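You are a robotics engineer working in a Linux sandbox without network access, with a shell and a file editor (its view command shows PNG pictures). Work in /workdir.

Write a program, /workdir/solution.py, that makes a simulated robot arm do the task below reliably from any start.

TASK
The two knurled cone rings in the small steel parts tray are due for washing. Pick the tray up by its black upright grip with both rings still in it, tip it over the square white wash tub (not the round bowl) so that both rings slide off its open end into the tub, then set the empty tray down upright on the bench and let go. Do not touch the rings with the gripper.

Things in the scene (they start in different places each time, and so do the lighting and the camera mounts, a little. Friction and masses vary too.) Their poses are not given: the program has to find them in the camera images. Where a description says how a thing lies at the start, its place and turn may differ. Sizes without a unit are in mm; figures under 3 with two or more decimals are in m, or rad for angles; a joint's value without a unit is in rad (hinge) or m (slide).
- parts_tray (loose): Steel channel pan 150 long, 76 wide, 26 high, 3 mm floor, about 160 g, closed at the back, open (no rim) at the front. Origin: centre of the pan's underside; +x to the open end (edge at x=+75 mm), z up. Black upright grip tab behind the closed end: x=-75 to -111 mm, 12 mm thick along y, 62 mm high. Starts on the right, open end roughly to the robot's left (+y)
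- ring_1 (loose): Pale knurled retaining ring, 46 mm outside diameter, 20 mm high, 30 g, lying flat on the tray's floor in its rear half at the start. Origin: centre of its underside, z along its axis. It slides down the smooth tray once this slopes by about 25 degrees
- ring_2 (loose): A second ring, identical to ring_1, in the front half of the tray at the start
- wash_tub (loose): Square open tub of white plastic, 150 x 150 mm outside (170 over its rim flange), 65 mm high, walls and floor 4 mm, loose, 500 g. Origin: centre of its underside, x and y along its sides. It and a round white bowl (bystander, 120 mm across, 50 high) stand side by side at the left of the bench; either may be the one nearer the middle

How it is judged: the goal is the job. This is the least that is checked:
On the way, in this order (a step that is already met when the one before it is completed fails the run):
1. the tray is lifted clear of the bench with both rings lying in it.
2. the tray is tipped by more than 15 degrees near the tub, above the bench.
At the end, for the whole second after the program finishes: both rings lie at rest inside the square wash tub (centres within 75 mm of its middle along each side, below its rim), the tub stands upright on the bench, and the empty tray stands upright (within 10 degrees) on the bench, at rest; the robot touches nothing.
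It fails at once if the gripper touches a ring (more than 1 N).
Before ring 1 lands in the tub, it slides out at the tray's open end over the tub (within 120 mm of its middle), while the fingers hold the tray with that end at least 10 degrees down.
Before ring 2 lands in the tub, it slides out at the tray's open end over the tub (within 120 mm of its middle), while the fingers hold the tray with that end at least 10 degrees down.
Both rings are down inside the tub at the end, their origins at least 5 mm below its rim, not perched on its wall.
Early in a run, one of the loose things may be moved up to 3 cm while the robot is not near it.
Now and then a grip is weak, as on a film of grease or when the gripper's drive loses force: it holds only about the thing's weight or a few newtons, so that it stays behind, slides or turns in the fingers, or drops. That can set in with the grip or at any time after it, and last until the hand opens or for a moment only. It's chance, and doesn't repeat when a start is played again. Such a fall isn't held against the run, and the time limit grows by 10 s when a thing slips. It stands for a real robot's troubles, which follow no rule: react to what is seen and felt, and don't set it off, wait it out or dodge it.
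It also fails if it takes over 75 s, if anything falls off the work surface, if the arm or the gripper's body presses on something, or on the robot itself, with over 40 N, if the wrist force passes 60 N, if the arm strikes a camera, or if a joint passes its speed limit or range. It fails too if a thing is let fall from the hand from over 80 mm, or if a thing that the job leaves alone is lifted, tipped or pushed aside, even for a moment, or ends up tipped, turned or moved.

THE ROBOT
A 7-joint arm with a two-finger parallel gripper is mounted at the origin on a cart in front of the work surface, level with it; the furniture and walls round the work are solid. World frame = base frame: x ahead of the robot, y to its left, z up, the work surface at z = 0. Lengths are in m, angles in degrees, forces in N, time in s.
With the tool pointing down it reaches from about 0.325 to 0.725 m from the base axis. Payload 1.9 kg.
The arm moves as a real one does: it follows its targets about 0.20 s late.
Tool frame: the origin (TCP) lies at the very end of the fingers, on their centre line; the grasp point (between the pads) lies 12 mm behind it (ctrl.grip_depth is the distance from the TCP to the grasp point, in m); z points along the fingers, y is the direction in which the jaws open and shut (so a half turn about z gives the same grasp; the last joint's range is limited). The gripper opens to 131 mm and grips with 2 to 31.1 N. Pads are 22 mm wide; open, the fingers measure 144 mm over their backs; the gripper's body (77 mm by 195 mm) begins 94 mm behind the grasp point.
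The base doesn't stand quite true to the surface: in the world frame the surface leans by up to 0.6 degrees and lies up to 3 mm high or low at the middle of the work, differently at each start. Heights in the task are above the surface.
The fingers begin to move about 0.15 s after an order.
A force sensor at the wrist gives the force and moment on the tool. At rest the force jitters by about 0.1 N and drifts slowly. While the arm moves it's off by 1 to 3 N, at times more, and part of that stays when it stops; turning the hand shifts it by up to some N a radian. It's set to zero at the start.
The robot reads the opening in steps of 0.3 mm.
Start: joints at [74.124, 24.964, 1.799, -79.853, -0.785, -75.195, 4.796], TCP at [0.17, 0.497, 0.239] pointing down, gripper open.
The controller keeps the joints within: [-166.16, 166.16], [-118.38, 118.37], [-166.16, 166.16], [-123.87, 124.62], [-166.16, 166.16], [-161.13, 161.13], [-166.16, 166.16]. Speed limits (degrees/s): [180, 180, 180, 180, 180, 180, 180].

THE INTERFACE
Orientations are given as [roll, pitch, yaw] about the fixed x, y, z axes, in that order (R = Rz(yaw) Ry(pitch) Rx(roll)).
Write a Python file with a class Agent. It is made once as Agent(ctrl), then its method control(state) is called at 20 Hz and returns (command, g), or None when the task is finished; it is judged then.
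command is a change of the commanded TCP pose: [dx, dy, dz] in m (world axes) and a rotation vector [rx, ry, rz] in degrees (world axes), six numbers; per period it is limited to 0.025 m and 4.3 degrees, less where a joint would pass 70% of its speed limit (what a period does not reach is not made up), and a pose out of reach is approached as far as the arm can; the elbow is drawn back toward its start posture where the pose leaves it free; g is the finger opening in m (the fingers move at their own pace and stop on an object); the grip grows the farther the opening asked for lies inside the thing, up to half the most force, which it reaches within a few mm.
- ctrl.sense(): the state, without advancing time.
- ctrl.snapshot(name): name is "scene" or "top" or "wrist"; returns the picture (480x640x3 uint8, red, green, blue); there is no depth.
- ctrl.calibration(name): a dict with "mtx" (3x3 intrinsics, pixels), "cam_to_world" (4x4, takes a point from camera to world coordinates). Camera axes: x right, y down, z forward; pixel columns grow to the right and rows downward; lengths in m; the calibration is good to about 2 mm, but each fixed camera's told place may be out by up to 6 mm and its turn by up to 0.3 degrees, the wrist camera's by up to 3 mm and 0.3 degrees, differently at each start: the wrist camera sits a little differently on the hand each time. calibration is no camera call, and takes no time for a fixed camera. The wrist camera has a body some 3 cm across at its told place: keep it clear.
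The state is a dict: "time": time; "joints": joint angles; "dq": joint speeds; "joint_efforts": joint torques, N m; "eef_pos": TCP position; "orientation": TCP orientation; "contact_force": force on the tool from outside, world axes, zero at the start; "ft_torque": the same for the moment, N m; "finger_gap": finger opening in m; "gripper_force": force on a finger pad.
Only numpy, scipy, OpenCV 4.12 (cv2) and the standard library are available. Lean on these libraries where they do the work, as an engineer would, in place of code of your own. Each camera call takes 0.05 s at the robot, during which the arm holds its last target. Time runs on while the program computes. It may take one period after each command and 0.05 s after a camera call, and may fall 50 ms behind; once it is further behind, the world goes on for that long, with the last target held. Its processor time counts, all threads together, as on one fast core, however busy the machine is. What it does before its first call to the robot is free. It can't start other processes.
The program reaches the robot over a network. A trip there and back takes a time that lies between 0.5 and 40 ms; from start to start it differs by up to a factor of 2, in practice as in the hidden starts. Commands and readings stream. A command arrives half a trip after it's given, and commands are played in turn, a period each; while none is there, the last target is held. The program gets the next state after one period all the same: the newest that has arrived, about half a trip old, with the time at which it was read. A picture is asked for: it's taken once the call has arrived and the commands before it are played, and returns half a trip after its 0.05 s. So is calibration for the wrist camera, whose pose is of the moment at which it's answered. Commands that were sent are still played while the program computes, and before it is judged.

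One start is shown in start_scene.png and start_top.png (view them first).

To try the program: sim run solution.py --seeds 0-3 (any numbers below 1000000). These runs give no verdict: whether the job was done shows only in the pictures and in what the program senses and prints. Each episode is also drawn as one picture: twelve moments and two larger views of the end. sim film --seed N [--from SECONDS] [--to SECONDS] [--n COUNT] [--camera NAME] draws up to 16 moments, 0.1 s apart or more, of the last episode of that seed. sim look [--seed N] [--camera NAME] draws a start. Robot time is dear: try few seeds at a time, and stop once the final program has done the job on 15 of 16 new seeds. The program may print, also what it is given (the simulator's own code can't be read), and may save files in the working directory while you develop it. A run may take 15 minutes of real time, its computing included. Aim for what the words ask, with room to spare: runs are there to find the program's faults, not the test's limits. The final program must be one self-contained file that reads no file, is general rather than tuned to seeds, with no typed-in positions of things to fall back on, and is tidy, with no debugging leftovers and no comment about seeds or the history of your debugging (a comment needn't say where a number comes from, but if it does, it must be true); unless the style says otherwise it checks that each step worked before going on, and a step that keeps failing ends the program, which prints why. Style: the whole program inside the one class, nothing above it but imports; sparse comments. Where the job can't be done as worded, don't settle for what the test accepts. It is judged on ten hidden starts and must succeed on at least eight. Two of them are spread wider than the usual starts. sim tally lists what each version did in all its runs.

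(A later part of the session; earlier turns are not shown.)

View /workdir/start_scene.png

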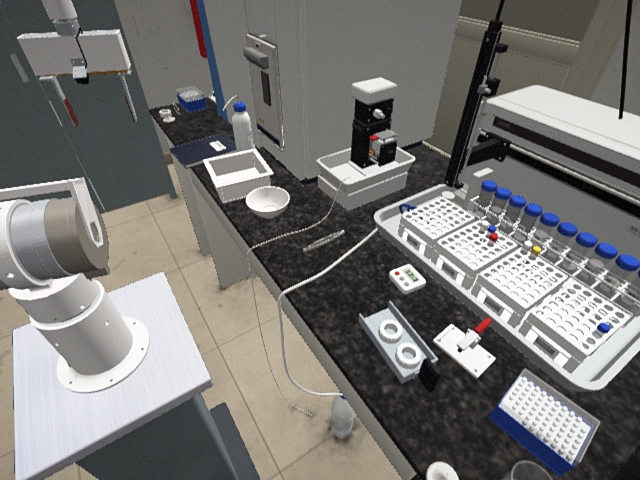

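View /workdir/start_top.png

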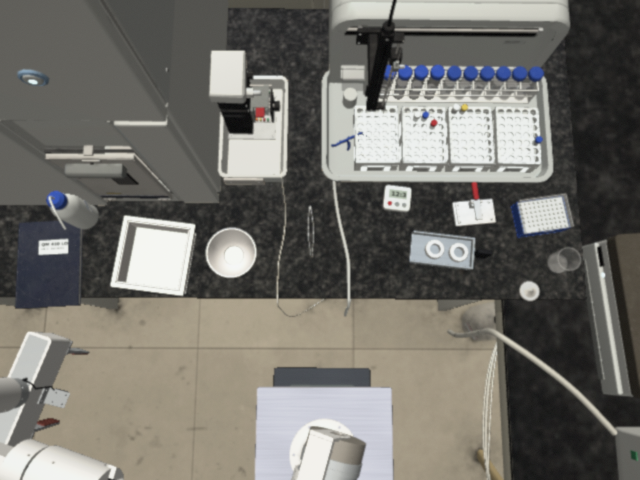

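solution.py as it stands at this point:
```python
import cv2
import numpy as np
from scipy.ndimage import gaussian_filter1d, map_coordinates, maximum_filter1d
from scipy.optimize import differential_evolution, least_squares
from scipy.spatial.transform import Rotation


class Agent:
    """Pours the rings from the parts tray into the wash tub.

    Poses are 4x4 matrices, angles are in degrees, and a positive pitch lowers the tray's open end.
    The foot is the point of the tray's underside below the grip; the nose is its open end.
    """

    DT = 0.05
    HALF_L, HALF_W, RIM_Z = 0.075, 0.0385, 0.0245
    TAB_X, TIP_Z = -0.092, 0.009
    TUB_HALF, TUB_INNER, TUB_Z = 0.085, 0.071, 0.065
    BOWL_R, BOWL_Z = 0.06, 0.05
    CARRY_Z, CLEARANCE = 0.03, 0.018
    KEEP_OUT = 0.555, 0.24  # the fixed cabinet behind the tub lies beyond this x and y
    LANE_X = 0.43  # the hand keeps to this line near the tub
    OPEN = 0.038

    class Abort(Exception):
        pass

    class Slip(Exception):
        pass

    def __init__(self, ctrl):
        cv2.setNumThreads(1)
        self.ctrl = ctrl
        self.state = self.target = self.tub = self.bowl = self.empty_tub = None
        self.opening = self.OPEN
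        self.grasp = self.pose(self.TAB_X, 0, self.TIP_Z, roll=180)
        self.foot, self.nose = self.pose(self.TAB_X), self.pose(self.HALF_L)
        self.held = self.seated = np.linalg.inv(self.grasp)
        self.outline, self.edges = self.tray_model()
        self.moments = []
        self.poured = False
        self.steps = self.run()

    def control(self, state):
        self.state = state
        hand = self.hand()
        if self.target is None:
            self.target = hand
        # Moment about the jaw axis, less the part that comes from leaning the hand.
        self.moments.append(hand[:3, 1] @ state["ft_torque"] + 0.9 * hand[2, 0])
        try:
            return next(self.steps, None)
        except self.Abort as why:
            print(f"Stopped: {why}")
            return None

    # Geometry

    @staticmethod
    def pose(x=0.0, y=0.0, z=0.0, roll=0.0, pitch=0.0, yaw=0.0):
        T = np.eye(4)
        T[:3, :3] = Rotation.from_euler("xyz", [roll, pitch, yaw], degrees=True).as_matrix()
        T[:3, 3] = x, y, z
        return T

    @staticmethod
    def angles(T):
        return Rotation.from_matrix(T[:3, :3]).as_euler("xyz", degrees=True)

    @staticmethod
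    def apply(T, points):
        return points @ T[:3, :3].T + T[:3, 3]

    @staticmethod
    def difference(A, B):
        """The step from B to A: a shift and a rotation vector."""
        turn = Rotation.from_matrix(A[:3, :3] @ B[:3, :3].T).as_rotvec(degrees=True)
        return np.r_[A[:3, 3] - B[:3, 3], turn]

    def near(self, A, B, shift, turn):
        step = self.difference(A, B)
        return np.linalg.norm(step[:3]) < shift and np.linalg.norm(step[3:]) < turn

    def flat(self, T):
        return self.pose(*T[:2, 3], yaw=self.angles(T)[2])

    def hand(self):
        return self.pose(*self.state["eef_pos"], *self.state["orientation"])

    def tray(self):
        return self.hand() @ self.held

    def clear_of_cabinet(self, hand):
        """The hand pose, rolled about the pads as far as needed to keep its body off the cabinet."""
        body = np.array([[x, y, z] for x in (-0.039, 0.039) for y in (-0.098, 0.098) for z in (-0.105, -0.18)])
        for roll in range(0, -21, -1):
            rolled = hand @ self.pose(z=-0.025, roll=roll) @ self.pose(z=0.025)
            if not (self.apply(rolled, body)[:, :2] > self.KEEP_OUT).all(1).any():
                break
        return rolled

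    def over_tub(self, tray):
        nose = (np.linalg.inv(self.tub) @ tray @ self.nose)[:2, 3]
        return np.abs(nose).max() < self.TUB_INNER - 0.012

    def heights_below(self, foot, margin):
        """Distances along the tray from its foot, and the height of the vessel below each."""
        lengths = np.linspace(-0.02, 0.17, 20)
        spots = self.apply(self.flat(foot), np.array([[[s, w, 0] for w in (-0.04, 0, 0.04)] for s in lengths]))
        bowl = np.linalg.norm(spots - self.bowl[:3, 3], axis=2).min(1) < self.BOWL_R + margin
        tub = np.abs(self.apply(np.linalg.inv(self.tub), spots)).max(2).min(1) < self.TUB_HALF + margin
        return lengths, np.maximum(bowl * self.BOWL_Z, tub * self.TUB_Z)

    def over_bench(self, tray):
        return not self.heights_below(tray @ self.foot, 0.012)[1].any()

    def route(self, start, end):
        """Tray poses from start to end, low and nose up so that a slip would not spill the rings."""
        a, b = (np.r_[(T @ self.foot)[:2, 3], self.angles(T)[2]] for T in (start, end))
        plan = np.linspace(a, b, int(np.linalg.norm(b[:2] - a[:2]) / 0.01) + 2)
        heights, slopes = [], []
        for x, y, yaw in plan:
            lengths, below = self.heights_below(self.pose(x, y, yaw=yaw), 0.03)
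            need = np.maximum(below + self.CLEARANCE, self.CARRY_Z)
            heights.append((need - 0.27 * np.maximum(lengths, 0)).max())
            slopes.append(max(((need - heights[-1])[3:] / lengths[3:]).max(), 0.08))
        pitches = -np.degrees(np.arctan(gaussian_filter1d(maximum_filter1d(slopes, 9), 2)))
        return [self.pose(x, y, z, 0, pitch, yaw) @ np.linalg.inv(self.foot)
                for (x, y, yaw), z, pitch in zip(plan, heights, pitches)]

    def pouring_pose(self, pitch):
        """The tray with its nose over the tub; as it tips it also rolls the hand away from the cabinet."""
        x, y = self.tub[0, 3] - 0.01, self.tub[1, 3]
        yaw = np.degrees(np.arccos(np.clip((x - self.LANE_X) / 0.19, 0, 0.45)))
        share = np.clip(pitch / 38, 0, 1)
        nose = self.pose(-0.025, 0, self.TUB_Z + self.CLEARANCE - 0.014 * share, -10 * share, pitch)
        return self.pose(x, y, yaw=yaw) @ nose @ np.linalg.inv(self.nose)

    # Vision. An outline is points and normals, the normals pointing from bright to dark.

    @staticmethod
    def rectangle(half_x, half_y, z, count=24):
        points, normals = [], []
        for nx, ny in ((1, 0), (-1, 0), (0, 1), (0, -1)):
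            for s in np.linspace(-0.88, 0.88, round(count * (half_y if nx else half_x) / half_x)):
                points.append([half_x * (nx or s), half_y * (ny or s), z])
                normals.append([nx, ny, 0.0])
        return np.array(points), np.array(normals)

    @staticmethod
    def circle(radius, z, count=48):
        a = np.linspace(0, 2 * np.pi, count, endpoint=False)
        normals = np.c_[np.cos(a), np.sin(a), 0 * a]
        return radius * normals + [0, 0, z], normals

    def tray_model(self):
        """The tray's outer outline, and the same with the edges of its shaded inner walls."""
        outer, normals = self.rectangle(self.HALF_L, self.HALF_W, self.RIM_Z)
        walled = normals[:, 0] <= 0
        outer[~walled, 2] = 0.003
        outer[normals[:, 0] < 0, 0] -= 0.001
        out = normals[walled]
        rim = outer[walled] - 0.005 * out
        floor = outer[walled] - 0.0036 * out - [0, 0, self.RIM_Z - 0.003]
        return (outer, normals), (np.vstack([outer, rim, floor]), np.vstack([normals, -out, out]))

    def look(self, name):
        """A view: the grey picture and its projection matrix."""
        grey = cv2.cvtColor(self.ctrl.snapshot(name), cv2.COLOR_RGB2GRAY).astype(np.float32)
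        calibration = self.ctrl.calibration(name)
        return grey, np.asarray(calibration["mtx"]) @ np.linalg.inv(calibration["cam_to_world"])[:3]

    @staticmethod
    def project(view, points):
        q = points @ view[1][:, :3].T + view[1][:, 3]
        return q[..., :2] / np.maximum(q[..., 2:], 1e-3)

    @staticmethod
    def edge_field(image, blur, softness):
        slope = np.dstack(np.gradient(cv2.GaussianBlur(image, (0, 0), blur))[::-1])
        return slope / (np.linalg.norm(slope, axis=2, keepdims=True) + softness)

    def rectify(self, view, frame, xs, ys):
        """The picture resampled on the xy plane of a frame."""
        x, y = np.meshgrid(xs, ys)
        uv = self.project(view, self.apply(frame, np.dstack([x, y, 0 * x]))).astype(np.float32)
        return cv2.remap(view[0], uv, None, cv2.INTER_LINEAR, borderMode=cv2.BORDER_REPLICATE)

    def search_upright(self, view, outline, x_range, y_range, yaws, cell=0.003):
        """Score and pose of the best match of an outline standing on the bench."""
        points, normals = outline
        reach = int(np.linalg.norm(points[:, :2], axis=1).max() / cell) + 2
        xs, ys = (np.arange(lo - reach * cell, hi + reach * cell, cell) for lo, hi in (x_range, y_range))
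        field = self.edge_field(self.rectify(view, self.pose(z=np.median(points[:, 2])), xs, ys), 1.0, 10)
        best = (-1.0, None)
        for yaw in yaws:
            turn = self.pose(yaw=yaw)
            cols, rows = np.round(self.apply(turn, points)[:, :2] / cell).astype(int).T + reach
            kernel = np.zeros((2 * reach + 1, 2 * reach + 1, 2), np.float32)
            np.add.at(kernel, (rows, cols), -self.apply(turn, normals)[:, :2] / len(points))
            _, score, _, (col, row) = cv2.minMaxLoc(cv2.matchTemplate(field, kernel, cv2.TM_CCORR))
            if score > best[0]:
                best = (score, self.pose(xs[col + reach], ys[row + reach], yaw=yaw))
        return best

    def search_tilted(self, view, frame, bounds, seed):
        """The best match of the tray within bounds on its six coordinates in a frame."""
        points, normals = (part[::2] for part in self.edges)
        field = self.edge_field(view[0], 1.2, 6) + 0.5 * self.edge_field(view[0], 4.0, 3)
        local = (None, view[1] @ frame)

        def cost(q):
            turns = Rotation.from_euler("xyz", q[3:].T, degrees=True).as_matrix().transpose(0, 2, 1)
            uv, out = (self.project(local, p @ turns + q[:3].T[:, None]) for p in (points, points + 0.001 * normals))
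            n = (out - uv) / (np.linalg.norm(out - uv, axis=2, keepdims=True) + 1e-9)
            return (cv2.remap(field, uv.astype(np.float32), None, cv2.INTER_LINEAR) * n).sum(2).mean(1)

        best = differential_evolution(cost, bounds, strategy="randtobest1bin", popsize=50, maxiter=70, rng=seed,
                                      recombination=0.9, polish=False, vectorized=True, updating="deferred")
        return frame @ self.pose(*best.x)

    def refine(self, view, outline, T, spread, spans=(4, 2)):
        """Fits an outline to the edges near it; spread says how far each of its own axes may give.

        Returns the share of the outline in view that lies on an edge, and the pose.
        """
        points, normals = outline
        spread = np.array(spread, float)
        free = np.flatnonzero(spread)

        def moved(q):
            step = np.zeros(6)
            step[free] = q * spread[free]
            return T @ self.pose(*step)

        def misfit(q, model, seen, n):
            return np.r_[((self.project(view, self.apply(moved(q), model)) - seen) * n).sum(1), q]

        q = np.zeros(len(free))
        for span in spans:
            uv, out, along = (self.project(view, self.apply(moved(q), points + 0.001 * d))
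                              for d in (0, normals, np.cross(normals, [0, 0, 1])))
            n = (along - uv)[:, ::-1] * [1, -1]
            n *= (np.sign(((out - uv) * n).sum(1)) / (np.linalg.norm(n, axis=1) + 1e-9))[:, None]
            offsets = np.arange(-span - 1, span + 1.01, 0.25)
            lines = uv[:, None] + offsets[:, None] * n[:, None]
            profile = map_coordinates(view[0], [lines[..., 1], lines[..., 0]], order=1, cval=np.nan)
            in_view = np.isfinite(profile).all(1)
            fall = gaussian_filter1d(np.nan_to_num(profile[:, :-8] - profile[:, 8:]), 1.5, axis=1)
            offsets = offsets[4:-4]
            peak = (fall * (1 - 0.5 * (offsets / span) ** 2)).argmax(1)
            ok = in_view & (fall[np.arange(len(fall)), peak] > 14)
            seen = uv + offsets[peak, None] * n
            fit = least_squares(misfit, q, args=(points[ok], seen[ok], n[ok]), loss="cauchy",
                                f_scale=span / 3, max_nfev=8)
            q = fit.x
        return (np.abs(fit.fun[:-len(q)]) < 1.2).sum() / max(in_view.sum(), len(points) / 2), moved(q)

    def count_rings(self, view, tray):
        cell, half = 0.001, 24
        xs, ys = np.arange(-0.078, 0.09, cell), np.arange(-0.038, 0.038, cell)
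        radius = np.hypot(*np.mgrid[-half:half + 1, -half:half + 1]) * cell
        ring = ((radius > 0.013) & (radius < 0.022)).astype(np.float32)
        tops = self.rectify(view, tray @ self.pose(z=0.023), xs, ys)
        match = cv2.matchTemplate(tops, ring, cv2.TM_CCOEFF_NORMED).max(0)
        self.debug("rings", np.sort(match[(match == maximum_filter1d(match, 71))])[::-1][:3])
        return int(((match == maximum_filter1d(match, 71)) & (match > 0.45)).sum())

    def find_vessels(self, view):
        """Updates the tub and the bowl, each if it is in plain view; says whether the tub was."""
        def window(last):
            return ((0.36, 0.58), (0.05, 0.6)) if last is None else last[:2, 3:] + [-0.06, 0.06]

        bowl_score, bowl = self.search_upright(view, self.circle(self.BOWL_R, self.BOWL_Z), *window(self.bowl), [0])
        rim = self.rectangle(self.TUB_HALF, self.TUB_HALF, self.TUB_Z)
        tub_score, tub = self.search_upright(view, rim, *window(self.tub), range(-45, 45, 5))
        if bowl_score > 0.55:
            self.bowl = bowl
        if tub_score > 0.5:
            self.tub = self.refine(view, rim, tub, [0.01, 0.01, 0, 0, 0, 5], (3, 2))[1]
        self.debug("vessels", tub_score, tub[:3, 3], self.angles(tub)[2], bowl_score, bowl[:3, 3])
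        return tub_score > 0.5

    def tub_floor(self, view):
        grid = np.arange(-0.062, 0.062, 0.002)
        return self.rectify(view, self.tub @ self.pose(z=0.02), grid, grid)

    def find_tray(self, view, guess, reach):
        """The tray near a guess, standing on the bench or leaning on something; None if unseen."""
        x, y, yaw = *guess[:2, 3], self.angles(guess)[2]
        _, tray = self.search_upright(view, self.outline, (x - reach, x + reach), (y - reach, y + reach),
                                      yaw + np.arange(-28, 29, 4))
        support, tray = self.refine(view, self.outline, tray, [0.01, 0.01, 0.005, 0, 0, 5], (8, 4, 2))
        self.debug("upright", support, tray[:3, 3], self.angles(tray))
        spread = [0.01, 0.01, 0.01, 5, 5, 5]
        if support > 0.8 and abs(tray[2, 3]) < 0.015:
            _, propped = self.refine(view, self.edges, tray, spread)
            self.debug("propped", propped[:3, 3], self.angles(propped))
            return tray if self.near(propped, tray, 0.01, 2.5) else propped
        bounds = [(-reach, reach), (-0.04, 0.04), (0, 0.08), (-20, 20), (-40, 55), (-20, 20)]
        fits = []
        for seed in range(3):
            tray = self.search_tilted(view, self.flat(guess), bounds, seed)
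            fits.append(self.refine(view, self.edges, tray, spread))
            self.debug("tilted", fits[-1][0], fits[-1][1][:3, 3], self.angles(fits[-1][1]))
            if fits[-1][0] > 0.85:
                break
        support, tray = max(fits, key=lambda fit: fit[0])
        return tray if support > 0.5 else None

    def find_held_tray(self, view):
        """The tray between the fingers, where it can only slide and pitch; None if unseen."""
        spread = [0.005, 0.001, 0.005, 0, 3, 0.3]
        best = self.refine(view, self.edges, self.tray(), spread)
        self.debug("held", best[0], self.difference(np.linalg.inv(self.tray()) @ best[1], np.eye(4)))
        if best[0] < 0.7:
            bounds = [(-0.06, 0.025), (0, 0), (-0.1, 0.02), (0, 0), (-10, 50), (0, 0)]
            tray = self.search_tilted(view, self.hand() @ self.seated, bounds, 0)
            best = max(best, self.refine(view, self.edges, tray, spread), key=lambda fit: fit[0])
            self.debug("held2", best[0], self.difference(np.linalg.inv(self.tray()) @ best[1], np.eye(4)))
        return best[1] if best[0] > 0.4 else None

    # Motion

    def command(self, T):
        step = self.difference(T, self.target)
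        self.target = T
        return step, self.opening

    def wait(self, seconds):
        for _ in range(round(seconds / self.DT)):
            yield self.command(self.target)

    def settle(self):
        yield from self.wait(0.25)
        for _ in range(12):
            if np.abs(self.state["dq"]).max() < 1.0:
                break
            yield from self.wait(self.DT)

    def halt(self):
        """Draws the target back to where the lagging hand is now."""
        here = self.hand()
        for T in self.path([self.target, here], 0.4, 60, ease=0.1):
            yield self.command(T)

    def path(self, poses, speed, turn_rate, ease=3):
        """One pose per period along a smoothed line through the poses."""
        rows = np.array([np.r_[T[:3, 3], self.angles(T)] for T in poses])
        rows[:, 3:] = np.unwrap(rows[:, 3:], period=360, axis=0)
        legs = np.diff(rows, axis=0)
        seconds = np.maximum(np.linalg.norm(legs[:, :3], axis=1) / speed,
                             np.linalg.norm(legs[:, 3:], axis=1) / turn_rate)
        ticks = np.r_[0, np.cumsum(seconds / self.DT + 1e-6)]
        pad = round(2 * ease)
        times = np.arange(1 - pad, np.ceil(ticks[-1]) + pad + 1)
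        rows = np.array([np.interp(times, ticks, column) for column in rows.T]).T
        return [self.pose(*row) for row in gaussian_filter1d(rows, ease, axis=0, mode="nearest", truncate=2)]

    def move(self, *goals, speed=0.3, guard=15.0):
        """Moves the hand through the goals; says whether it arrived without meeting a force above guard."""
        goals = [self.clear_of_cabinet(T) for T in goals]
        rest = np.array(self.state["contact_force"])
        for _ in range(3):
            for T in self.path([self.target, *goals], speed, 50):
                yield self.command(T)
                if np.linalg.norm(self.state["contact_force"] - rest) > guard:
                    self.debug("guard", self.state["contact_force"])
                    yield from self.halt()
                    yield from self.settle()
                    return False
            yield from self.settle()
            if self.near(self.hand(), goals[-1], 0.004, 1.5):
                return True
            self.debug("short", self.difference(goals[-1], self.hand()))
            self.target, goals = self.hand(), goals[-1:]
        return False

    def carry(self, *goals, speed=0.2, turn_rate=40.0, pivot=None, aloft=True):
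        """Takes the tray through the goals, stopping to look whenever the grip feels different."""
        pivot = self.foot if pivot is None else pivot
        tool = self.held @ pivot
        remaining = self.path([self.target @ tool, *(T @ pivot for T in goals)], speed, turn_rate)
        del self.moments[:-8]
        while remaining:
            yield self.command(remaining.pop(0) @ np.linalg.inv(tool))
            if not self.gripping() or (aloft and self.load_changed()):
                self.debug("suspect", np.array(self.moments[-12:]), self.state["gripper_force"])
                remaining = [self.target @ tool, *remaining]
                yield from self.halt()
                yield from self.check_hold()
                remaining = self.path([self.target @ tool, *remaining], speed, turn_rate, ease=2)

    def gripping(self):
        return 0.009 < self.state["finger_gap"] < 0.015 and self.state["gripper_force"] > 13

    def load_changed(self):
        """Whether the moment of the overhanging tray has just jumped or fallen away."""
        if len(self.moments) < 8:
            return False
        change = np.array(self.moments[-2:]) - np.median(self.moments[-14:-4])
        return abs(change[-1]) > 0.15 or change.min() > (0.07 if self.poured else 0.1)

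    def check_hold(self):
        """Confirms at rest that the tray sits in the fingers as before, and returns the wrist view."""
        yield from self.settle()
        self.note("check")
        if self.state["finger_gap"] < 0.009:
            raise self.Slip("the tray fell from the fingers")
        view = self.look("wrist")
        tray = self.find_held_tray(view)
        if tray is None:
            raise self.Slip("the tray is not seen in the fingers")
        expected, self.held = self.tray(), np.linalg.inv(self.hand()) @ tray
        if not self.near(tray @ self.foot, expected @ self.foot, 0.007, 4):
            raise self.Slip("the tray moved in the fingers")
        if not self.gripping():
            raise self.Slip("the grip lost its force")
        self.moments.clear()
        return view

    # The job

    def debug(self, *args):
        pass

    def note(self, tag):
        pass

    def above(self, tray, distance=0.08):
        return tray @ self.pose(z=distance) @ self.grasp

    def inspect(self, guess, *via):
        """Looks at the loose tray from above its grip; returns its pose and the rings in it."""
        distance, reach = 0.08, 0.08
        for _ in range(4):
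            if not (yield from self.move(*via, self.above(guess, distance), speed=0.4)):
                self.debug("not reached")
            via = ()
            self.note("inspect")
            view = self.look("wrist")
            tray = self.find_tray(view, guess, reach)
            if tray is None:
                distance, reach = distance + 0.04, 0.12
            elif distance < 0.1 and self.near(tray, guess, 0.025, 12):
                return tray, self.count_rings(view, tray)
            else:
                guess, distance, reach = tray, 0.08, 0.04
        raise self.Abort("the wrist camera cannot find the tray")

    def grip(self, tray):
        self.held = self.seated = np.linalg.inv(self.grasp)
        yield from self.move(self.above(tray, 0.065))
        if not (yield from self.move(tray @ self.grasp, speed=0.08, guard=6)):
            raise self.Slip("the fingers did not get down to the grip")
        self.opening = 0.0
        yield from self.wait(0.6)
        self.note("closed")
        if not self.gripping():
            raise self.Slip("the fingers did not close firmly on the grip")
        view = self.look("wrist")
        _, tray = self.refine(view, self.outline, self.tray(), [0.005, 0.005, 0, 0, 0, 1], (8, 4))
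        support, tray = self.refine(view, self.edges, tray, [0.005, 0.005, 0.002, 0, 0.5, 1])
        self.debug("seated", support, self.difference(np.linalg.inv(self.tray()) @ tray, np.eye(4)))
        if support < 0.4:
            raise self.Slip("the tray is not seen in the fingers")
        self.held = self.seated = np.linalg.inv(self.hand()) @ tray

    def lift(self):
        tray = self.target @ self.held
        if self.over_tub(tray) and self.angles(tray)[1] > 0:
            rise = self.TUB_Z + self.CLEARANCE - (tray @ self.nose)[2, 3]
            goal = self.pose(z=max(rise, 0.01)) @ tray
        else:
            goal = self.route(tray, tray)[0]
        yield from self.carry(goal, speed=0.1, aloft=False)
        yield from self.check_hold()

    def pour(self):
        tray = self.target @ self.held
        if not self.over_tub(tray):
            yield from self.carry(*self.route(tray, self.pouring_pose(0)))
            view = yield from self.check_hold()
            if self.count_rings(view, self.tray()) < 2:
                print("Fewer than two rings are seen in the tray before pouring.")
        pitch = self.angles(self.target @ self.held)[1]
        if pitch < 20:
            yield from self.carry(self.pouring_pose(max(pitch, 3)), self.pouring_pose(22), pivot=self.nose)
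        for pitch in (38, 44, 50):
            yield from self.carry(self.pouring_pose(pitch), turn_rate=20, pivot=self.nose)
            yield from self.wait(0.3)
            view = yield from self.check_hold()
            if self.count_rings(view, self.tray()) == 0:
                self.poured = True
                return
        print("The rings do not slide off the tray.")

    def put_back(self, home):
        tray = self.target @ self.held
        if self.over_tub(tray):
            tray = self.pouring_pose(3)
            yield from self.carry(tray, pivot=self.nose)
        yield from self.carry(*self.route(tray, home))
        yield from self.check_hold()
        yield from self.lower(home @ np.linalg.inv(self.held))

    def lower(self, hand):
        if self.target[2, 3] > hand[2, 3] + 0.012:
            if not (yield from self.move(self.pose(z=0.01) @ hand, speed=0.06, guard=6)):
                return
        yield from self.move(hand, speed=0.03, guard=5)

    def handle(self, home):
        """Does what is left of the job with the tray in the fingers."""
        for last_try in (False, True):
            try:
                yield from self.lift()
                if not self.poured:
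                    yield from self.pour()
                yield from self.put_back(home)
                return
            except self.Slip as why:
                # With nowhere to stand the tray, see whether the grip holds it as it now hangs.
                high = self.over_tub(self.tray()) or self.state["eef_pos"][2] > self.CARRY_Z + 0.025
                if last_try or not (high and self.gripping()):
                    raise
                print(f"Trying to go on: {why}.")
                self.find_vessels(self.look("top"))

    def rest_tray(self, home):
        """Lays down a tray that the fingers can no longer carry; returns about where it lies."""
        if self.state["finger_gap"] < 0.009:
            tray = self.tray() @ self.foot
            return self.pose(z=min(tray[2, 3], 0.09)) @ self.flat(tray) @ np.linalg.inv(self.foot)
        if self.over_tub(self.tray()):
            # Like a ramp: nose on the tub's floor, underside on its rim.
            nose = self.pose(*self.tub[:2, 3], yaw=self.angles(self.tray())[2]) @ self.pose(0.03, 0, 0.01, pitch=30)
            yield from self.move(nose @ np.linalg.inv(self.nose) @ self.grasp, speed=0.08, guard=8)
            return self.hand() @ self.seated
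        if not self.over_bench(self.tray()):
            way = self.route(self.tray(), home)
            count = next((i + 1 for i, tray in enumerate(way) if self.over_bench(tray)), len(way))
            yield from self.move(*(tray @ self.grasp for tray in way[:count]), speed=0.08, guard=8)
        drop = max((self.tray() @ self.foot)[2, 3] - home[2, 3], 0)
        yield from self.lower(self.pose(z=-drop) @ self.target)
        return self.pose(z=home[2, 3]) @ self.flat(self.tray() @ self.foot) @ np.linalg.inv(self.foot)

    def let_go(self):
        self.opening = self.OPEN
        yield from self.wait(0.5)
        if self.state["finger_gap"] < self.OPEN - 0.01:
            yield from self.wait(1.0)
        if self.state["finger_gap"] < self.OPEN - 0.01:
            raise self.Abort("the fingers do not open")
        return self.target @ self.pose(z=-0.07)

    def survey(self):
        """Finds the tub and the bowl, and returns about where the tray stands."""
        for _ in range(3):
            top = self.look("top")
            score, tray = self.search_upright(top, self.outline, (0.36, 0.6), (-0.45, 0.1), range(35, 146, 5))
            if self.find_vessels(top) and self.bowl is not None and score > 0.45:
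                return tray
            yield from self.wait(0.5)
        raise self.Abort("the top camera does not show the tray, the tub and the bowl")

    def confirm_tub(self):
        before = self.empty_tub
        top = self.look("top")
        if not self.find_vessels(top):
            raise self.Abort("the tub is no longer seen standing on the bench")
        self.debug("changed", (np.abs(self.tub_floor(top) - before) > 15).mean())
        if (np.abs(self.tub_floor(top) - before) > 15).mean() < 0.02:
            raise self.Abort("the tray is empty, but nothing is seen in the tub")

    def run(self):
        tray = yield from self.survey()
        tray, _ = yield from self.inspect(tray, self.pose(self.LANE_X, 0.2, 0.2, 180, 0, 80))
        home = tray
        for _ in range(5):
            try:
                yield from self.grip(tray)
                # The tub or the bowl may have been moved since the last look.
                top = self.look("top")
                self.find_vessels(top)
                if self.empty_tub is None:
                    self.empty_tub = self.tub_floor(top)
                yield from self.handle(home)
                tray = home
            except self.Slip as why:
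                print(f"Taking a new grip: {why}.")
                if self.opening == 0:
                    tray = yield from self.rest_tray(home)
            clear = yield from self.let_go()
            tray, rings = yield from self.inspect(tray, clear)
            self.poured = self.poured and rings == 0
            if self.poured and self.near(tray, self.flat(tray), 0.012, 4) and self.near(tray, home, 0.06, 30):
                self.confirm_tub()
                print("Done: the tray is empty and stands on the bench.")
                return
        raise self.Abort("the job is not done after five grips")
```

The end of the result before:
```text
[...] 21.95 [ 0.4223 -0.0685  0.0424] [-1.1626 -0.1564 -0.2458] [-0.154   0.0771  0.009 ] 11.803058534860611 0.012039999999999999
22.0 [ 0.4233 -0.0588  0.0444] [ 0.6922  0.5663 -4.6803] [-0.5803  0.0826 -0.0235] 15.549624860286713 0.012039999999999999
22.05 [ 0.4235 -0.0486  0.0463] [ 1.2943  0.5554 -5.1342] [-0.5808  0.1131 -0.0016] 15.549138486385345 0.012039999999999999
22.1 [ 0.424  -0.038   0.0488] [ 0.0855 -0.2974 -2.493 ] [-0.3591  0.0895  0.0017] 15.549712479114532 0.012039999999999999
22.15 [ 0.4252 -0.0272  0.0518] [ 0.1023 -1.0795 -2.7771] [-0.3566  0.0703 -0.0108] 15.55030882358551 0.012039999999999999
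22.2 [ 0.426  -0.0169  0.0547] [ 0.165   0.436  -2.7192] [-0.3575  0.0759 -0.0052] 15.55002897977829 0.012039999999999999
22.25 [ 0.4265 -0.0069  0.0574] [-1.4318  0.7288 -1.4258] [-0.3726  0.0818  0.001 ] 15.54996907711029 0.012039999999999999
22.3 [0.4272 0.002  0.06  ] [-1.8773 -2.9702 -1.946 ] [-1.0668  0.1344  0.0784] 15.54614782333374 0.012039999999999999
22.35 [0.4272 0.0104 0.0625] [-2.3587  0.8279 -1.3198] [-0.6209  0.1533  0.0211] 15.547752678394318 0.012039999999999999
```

```bash
cd /workdir; python3 - <<'E'
s=open('solution.py').read()
def rep(a,b):
    global s
    assert s.count(a)==1,a
    s=s.replace(a,b)
rep("""        yield from self.wait(0.25)
        for _ in range(12):
            if np.abs(self.state["dq"]).max() < 1.0:
                break
            yield from self.wait(self.DT)
""","""        yield from self.wait(0.15)
        for _ in range(8):
            before = self.hand()
            yield from self.wait(0.1)
            if self.near(self.hand(), before, 0.0007, 0.2):
                break
""")
rep("goals[-1], 0.004, 1.5)","goals[-1], 0.003, 1.5)")
rep("""        self.note("check")
""","""        if not self.near(self.hand(), self.target, 0.005, 2):
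            self.debug("resync", self.difference(self.target, self.hand()))
            self.target = self.hand()
""")
open('solution.py','w').write(s)
E
echo '{"243619":[8.3,0.01192,99],"245368":[3.3,0.01192,99],"232007":[3.2,0.0119,0.15],"231019":[11.0,0.01194,99]}' > d/spec.json;  sim run dev.py --seeds 6-9 | grep -v propped
```

```text
seed 6: ran (42.86 s, 1.84 s of it while the program computed)
  peaks (forces smoothed over 0.04 s; joint_speed as a share of its limit): {'wrist_N': 17.46, 'joint_speed': 0.38}
  printed:
    243619 [8.3, 0.01192, 99]
      0.0 vessels 0.82 [0.471 0.383 0.   ] 5.0 0.78 [0.477 0.221 0.   ]
      3.7 short [-0.002 -0.003 -0.007 -0.925 -0.099 -0.006]
      4.6 upright 1.0 [ 0.422 -0.281  0.007] [ 0.     0.    98.994]
      4.6 rings [0.797 0.786]
      7.9 seated 1.0 [ 0.002 -0.     0.001  0.    -0.099  0.124]
      7.9 vessels 0.82 [0.496 0.381 0.   ] 5.0 0.77 [0.477 0.221 0.   ]
      9.1 held 1.0 [-0.    -0.    -0.     0.    -0.016  0.001]
      12.9 held 0.86 [ 0.    -0.    -0.    -0.    -0.157 -0.024]
      12.9 rings [0.804 0.714]
      WEAK 15.9583 [0.438 0.234 0.178]
      16.6 held 0.71 [-0.004 -0.    -0.011  0.01   4.6   -0.247]
    Trying to go on: the tray moved in the fingers.
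      16.6 vessels 0.37 [0.513 0.394 0.   ] -15.0 0.62 [0.477 0.221 0.   ]
      17.8 held 0.73 [-0.003 -0.    -0.01   0.004  5.843 -0.073]
    Taking a new grip: the tray moved in the fingers.
      19.3 guard [-4.093 -1.104  9.811]
      weak over 19.875
      21.6 upright 0.36 [0.526 0.398 0.001] [ 0.     0.    94.664]
      21.6 tilted 0.6 [0.481 0.307 0.066] [-1.673 40.66  67.401]
      21.6 tilted 0.62 [0.486 0.297 0.058] [-14.524  39.876  68.198]
      21.6 tilted 0.6 [0.481 0.307 0.065] [-1.712 40.71  67.397]
      24.0 upright 0.36 [0.489 0.266 0.015] [ 0.     0.    85.664]
      24.0 tilted 0.85 [0.483 0.314 0.071] [-18.149  42.377  66.805]
      24.0 rings [0.307 0.262]
      27.8 seated 0.82 [ 0.001 -0.     0.001  0.    -0.055  0.345]
      27.8 vessels 0.49 [0.501 0.385 0.   ] 0.0 0.68 [0.477 0.221 0.   ]
      29.4 held 0.84 [-0.    -0.     0.     0.    -0.124  0.001]
      31.3 held 0.85 [ 0.     0.    -0.    -0.     0.19   0.007]
      31.3 rings [0.319 0.227]
      37.2 held 1.0 [ 0.    -0.     0.     0.     0.371 -0.13 ]
      41.3 upright 1.0 [ 0.422 -0.283  0.007] [ 0.     0.    98.895]
      41.3 rings [0.303 0.296]
      41.3 vessels 0.81 [0.498 0.382 0.   ] 5.0 0.77 [0.477 0.221 0.   ]
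      41.3 changed 0.14
    Done: the tray is empty and stands on the bench.
    j7 -138.0 j4 -51.0
seed 7: ran (45.39 s, 0.33 s of it while the program computed)
  peaks (forces smoothed over 0.04 s; joint_speed as a share of its limit): {'wrist_N': 9.11, 'joint_speed': 0.37}
  printed:
    245368 [3.3, 0.01192, 99]
      0.0 vessels 0.82 [0.468 0.431 0.   ] -5.0 0.82 [0.468 0.194 0.   ]
      3.2 upright 0.97 [ 0.461 -0.095  0.003] [ 0.     0.    97.163]
      3.2 rings [0.82  0.774]
      6.5 seated 0.99 [ 0.002  0.001  0.001  0.001 -0.391  0.192]
      6.5 vessels 0.82 [0.454 0.423 0.   ] -5.0 0.81 [0.468 0.194 0.   ]
      7.8 held 0.99 [ 0.    -0.     0.     0.     0.052 -0.007]
      WEAK 9.5333 [0.451 0.046 0.059]
      9.8 suspect [-0.193 -0.167 -0.171 -0.18  -0.181 -0.175 -0.175 -0.179 -0.197 -0.172 -0.058  0.018] 15.5
      10.4 held 0.39 [-0.002  0.    -0.006  0.003 -5.123  0.059]
      10.4 held2 0.84 [-0.011  0.    -0.027 -0.007 15.24  -0.041]
    Trying to go on: the tray moved in the fingers.
      10.4 vessels 0.83 [0.455 0.425 0.   ] -5.0 0.54 [0.465 0.209 0.   ]
      12.1 held 0.31 [-0.002 -0.    -0.009 -0.    -2.275 -0.024]
      12.1 held2 0.78 [-0.013  0.    -0.028 -0.015 17.528 -0.004]
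    Taking a new grip: the tray moved in the fingers.
      17.2 guard [-0.369 -1.173  6.312]
      weak over 17.4833
      19.4 upright 0.96 [0.452 0.045 0.009] [ 0.     0.    95.621]
      19.4 rings [0.717 0.701]
      21.7 guard [-0.725 -1.218  8.806]
    Taking a new grip: the fingers did not get down to the grip.
      23.9 upright 0.97 [0.452 0.04  0.011] [ 0.     0.    95.571]
      23.9 rings [0.734 0.711]
      27.2 seated 0.98 [ 0.002  0.001  0.001  0.001 -0.375  0.176]
      27.2 vessels 0.83 [0.455 0.425 0.   ] -5.0 0.82 [0.468 0.197 0.   ]
      28.5 held 0.99 [ 0.    -0.    -0.     0.    -0.002  0.021]
      31.1 held 0.89 [-0.    -0.    -0.    -0.    -0.11  -0.062]
      31.1 rings [0.739 0.413]
    Fewer than two rings are seen in the tray before pouring.
      34.6 held 0.87 [-0.001  0.    -0.002 -0.     0.701  0.058]
      34.6 rings [0.317 0.227]
      39.7 held 0.99 [ 0.     0.    -0.    -0.     0.641  0.044]
      43.8 upright 0.97 [ 0.462 -0.097  0.003] [ 0.    0.   97.21]
      43.8 rings [0.3   0.291]
      43.8 vessels 0.83 [0.455 0.425 0.   ] -5.0 0.82 [0.468 0.197 0.   ]
      43.8 changed 0.1
    Done: the tray is empty and stands on the bench.
    j7 -121.0 j4 -71.0
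seed 8: ran (36.18 s, 0.23 s of it while the program computed)
  peaks (forces smoothed over 0.04 s; joint_speed as a share of its limit): {'wrist_N': 8.39, 'joint_speed': 0.38}
  printed:
    231019 [11.0, 0.01194, 99]
      0.0 vessels 0.84 [0.474 0.272 0.   ] 10.0 0.8 [0.426 0.449 0.   ]
      3.4 upright 1.0 [ 0.427 -0.21   0.002] [  0.      0.    100.976]
      3.4 rings [0.707 0.693]
      6.7 seated 1.0 [ 0.002  0.001  0.001 -0.    -0.116 -0.017]
      6.7 vessels 0.84 [0.489 0.276 0.   ] 10.0 0.8 [0.426 0.449 0.   ]
      8.0 held 1.0 [-0.    -0.    -0.     0.     0.106 -0.035]
      10.9 held 0.94 [ 0.     0.    -0.    -0.    -0.018 -0.062]
      10.9 rings [0.653 0.59 ]
      14.6 held 0.86 [-0.001 -0.    -0.004 -0.002  2.147  0.106]
      14.6 rings [0.312 0.216]
      WEAK 17.5167 [0.434 0.028 0.063]
      17.8 suspect [-0.135 -0.154 -0.133 -0.164 -0.154 -0.161 -0.153 -0.157 -0.172 -0.193 -0.055  0.051] 15.5
      18.5 held 0.29 [-0.003  0.    -0.013 -0.    -0.215 -0.131]
      18.5 held2 0.93 [-0.019 -0.    -0.037 -0.018 25.157 -0.099]
    Taking a new grip: the tray moved in the fingers.
      20.7 guard [-1.01  -0.245  6.575]
      weak over 21.0417
      23.0 upright 0.96 [0.448 0.066 0.011] [ 0.     0.    85.034]
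      23.0 rings [0.31  0.214]
      26.3 seated 0.99 [ 0.001  0.001  0.001  0.     0.021 -0.114]
      26.3 vessels 0.84 [0.489 0.276 0.   ] 10.0 0.8 [0.426 0.449 0.   ]
      27.9 held 0.99 [-0.002 -0.    -0.006  0.001  3.241 -0.023]
      30.5 held 0.99 [ 0.     0.    -0.001 -0.     0.023  0.004]
      34.6 upright 1.0 [ 0.429 -0.212  0.003] [  0.      0.    100.896]
      34.6 rings [0.294 0.283 0.198]
      34.6 vessels 0.84 [0.489 0.276 0.   ] 10.0 0.8 [0.426 0.449 0.   ]
      34.6 changed 0.15
    Done: the tray is empty and stands on the bench.
    j7 -135.0 j4 -80.0
seed 9: ran (32.97 s, 0.12 s of it while the program computed)
  peaks (forces smoothed over 0.04 s; joint_speed as a share of its limit): {'wrist_N': 4.1, 'joint_speed': 0.36}
  printed:
    232007 [3.2, 0.0119, 0.15]
      0.0 vessels 0.81 [0.447 0.245 0.   ] 5.0 0.8 [0.459 0.422 0.   ]
      3.6 short [-0.002 -0.003 -0.002 -0.388  0.042 -0.009]
      4.5 upright 0.99 [ 0.493 -0.267  0.003] [ 0.     0.    99.359]
      4.5 rings [0.845 0.809]
    Taking a new grip: the fingers did not close firmly on the grip.
      10.5 upright 0.99 [ 0.494 -0.267  0.003] [ 0.     0.    99.355]
      10.5 rings [0.833 0.826]
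      WEAK 10.8917 [ 0.508 -0.359  0.092]
      weak over 10.8917
      13.8 seated 0.99 [ 0.002 -0.001  0.001  0.    -0.16   0.179]
      13.8 vessels 0.83 [0.465 0.252 0.   ] 5.0 0.79 [0.459 0.422 0.   ]
      15.1 held 0.98 [-0.    -0.    -0.     0.     0.105 -0.008]
      18.3 held 0.92 [ 0.     0.     0.    -0.    -0.293 -0.063]
      18.3 rings [0.813 0.761]
      22.0 held 0.85 [-0.001 -0.    -0.002 -0.     0.835  0.047]
      22.0 rings [0.304 0.214]
      27.2 held 0.98 [-0.     0.    -0.     0.     0.59  -0.075]
      31.4 upright 0.99 [ 0.493 -0.268  0.003] [ 0.     0.    99.209]
      31.4 rings [0.29  0.278]
      31.4 vessels 0.83 [0.465 0.251 0.   ] 5.0 0.79 [0.459 0.422 0.   ]
      31.4 changed 0.12
    Done: the tray is empty and stands on the bench.
    j7 -131.0 j4 -69.0
seed 6 drawn, picture: /workdir/pics/film_27_6.png
seed 7 drawn, picture: /workdir/pics/film_27_7.png
seed 8 drawn, picture: /workdir/pics/film_27_8.png
seed 9 drawn, picture: /workdir/pics/film_27_9.png
4 run
```

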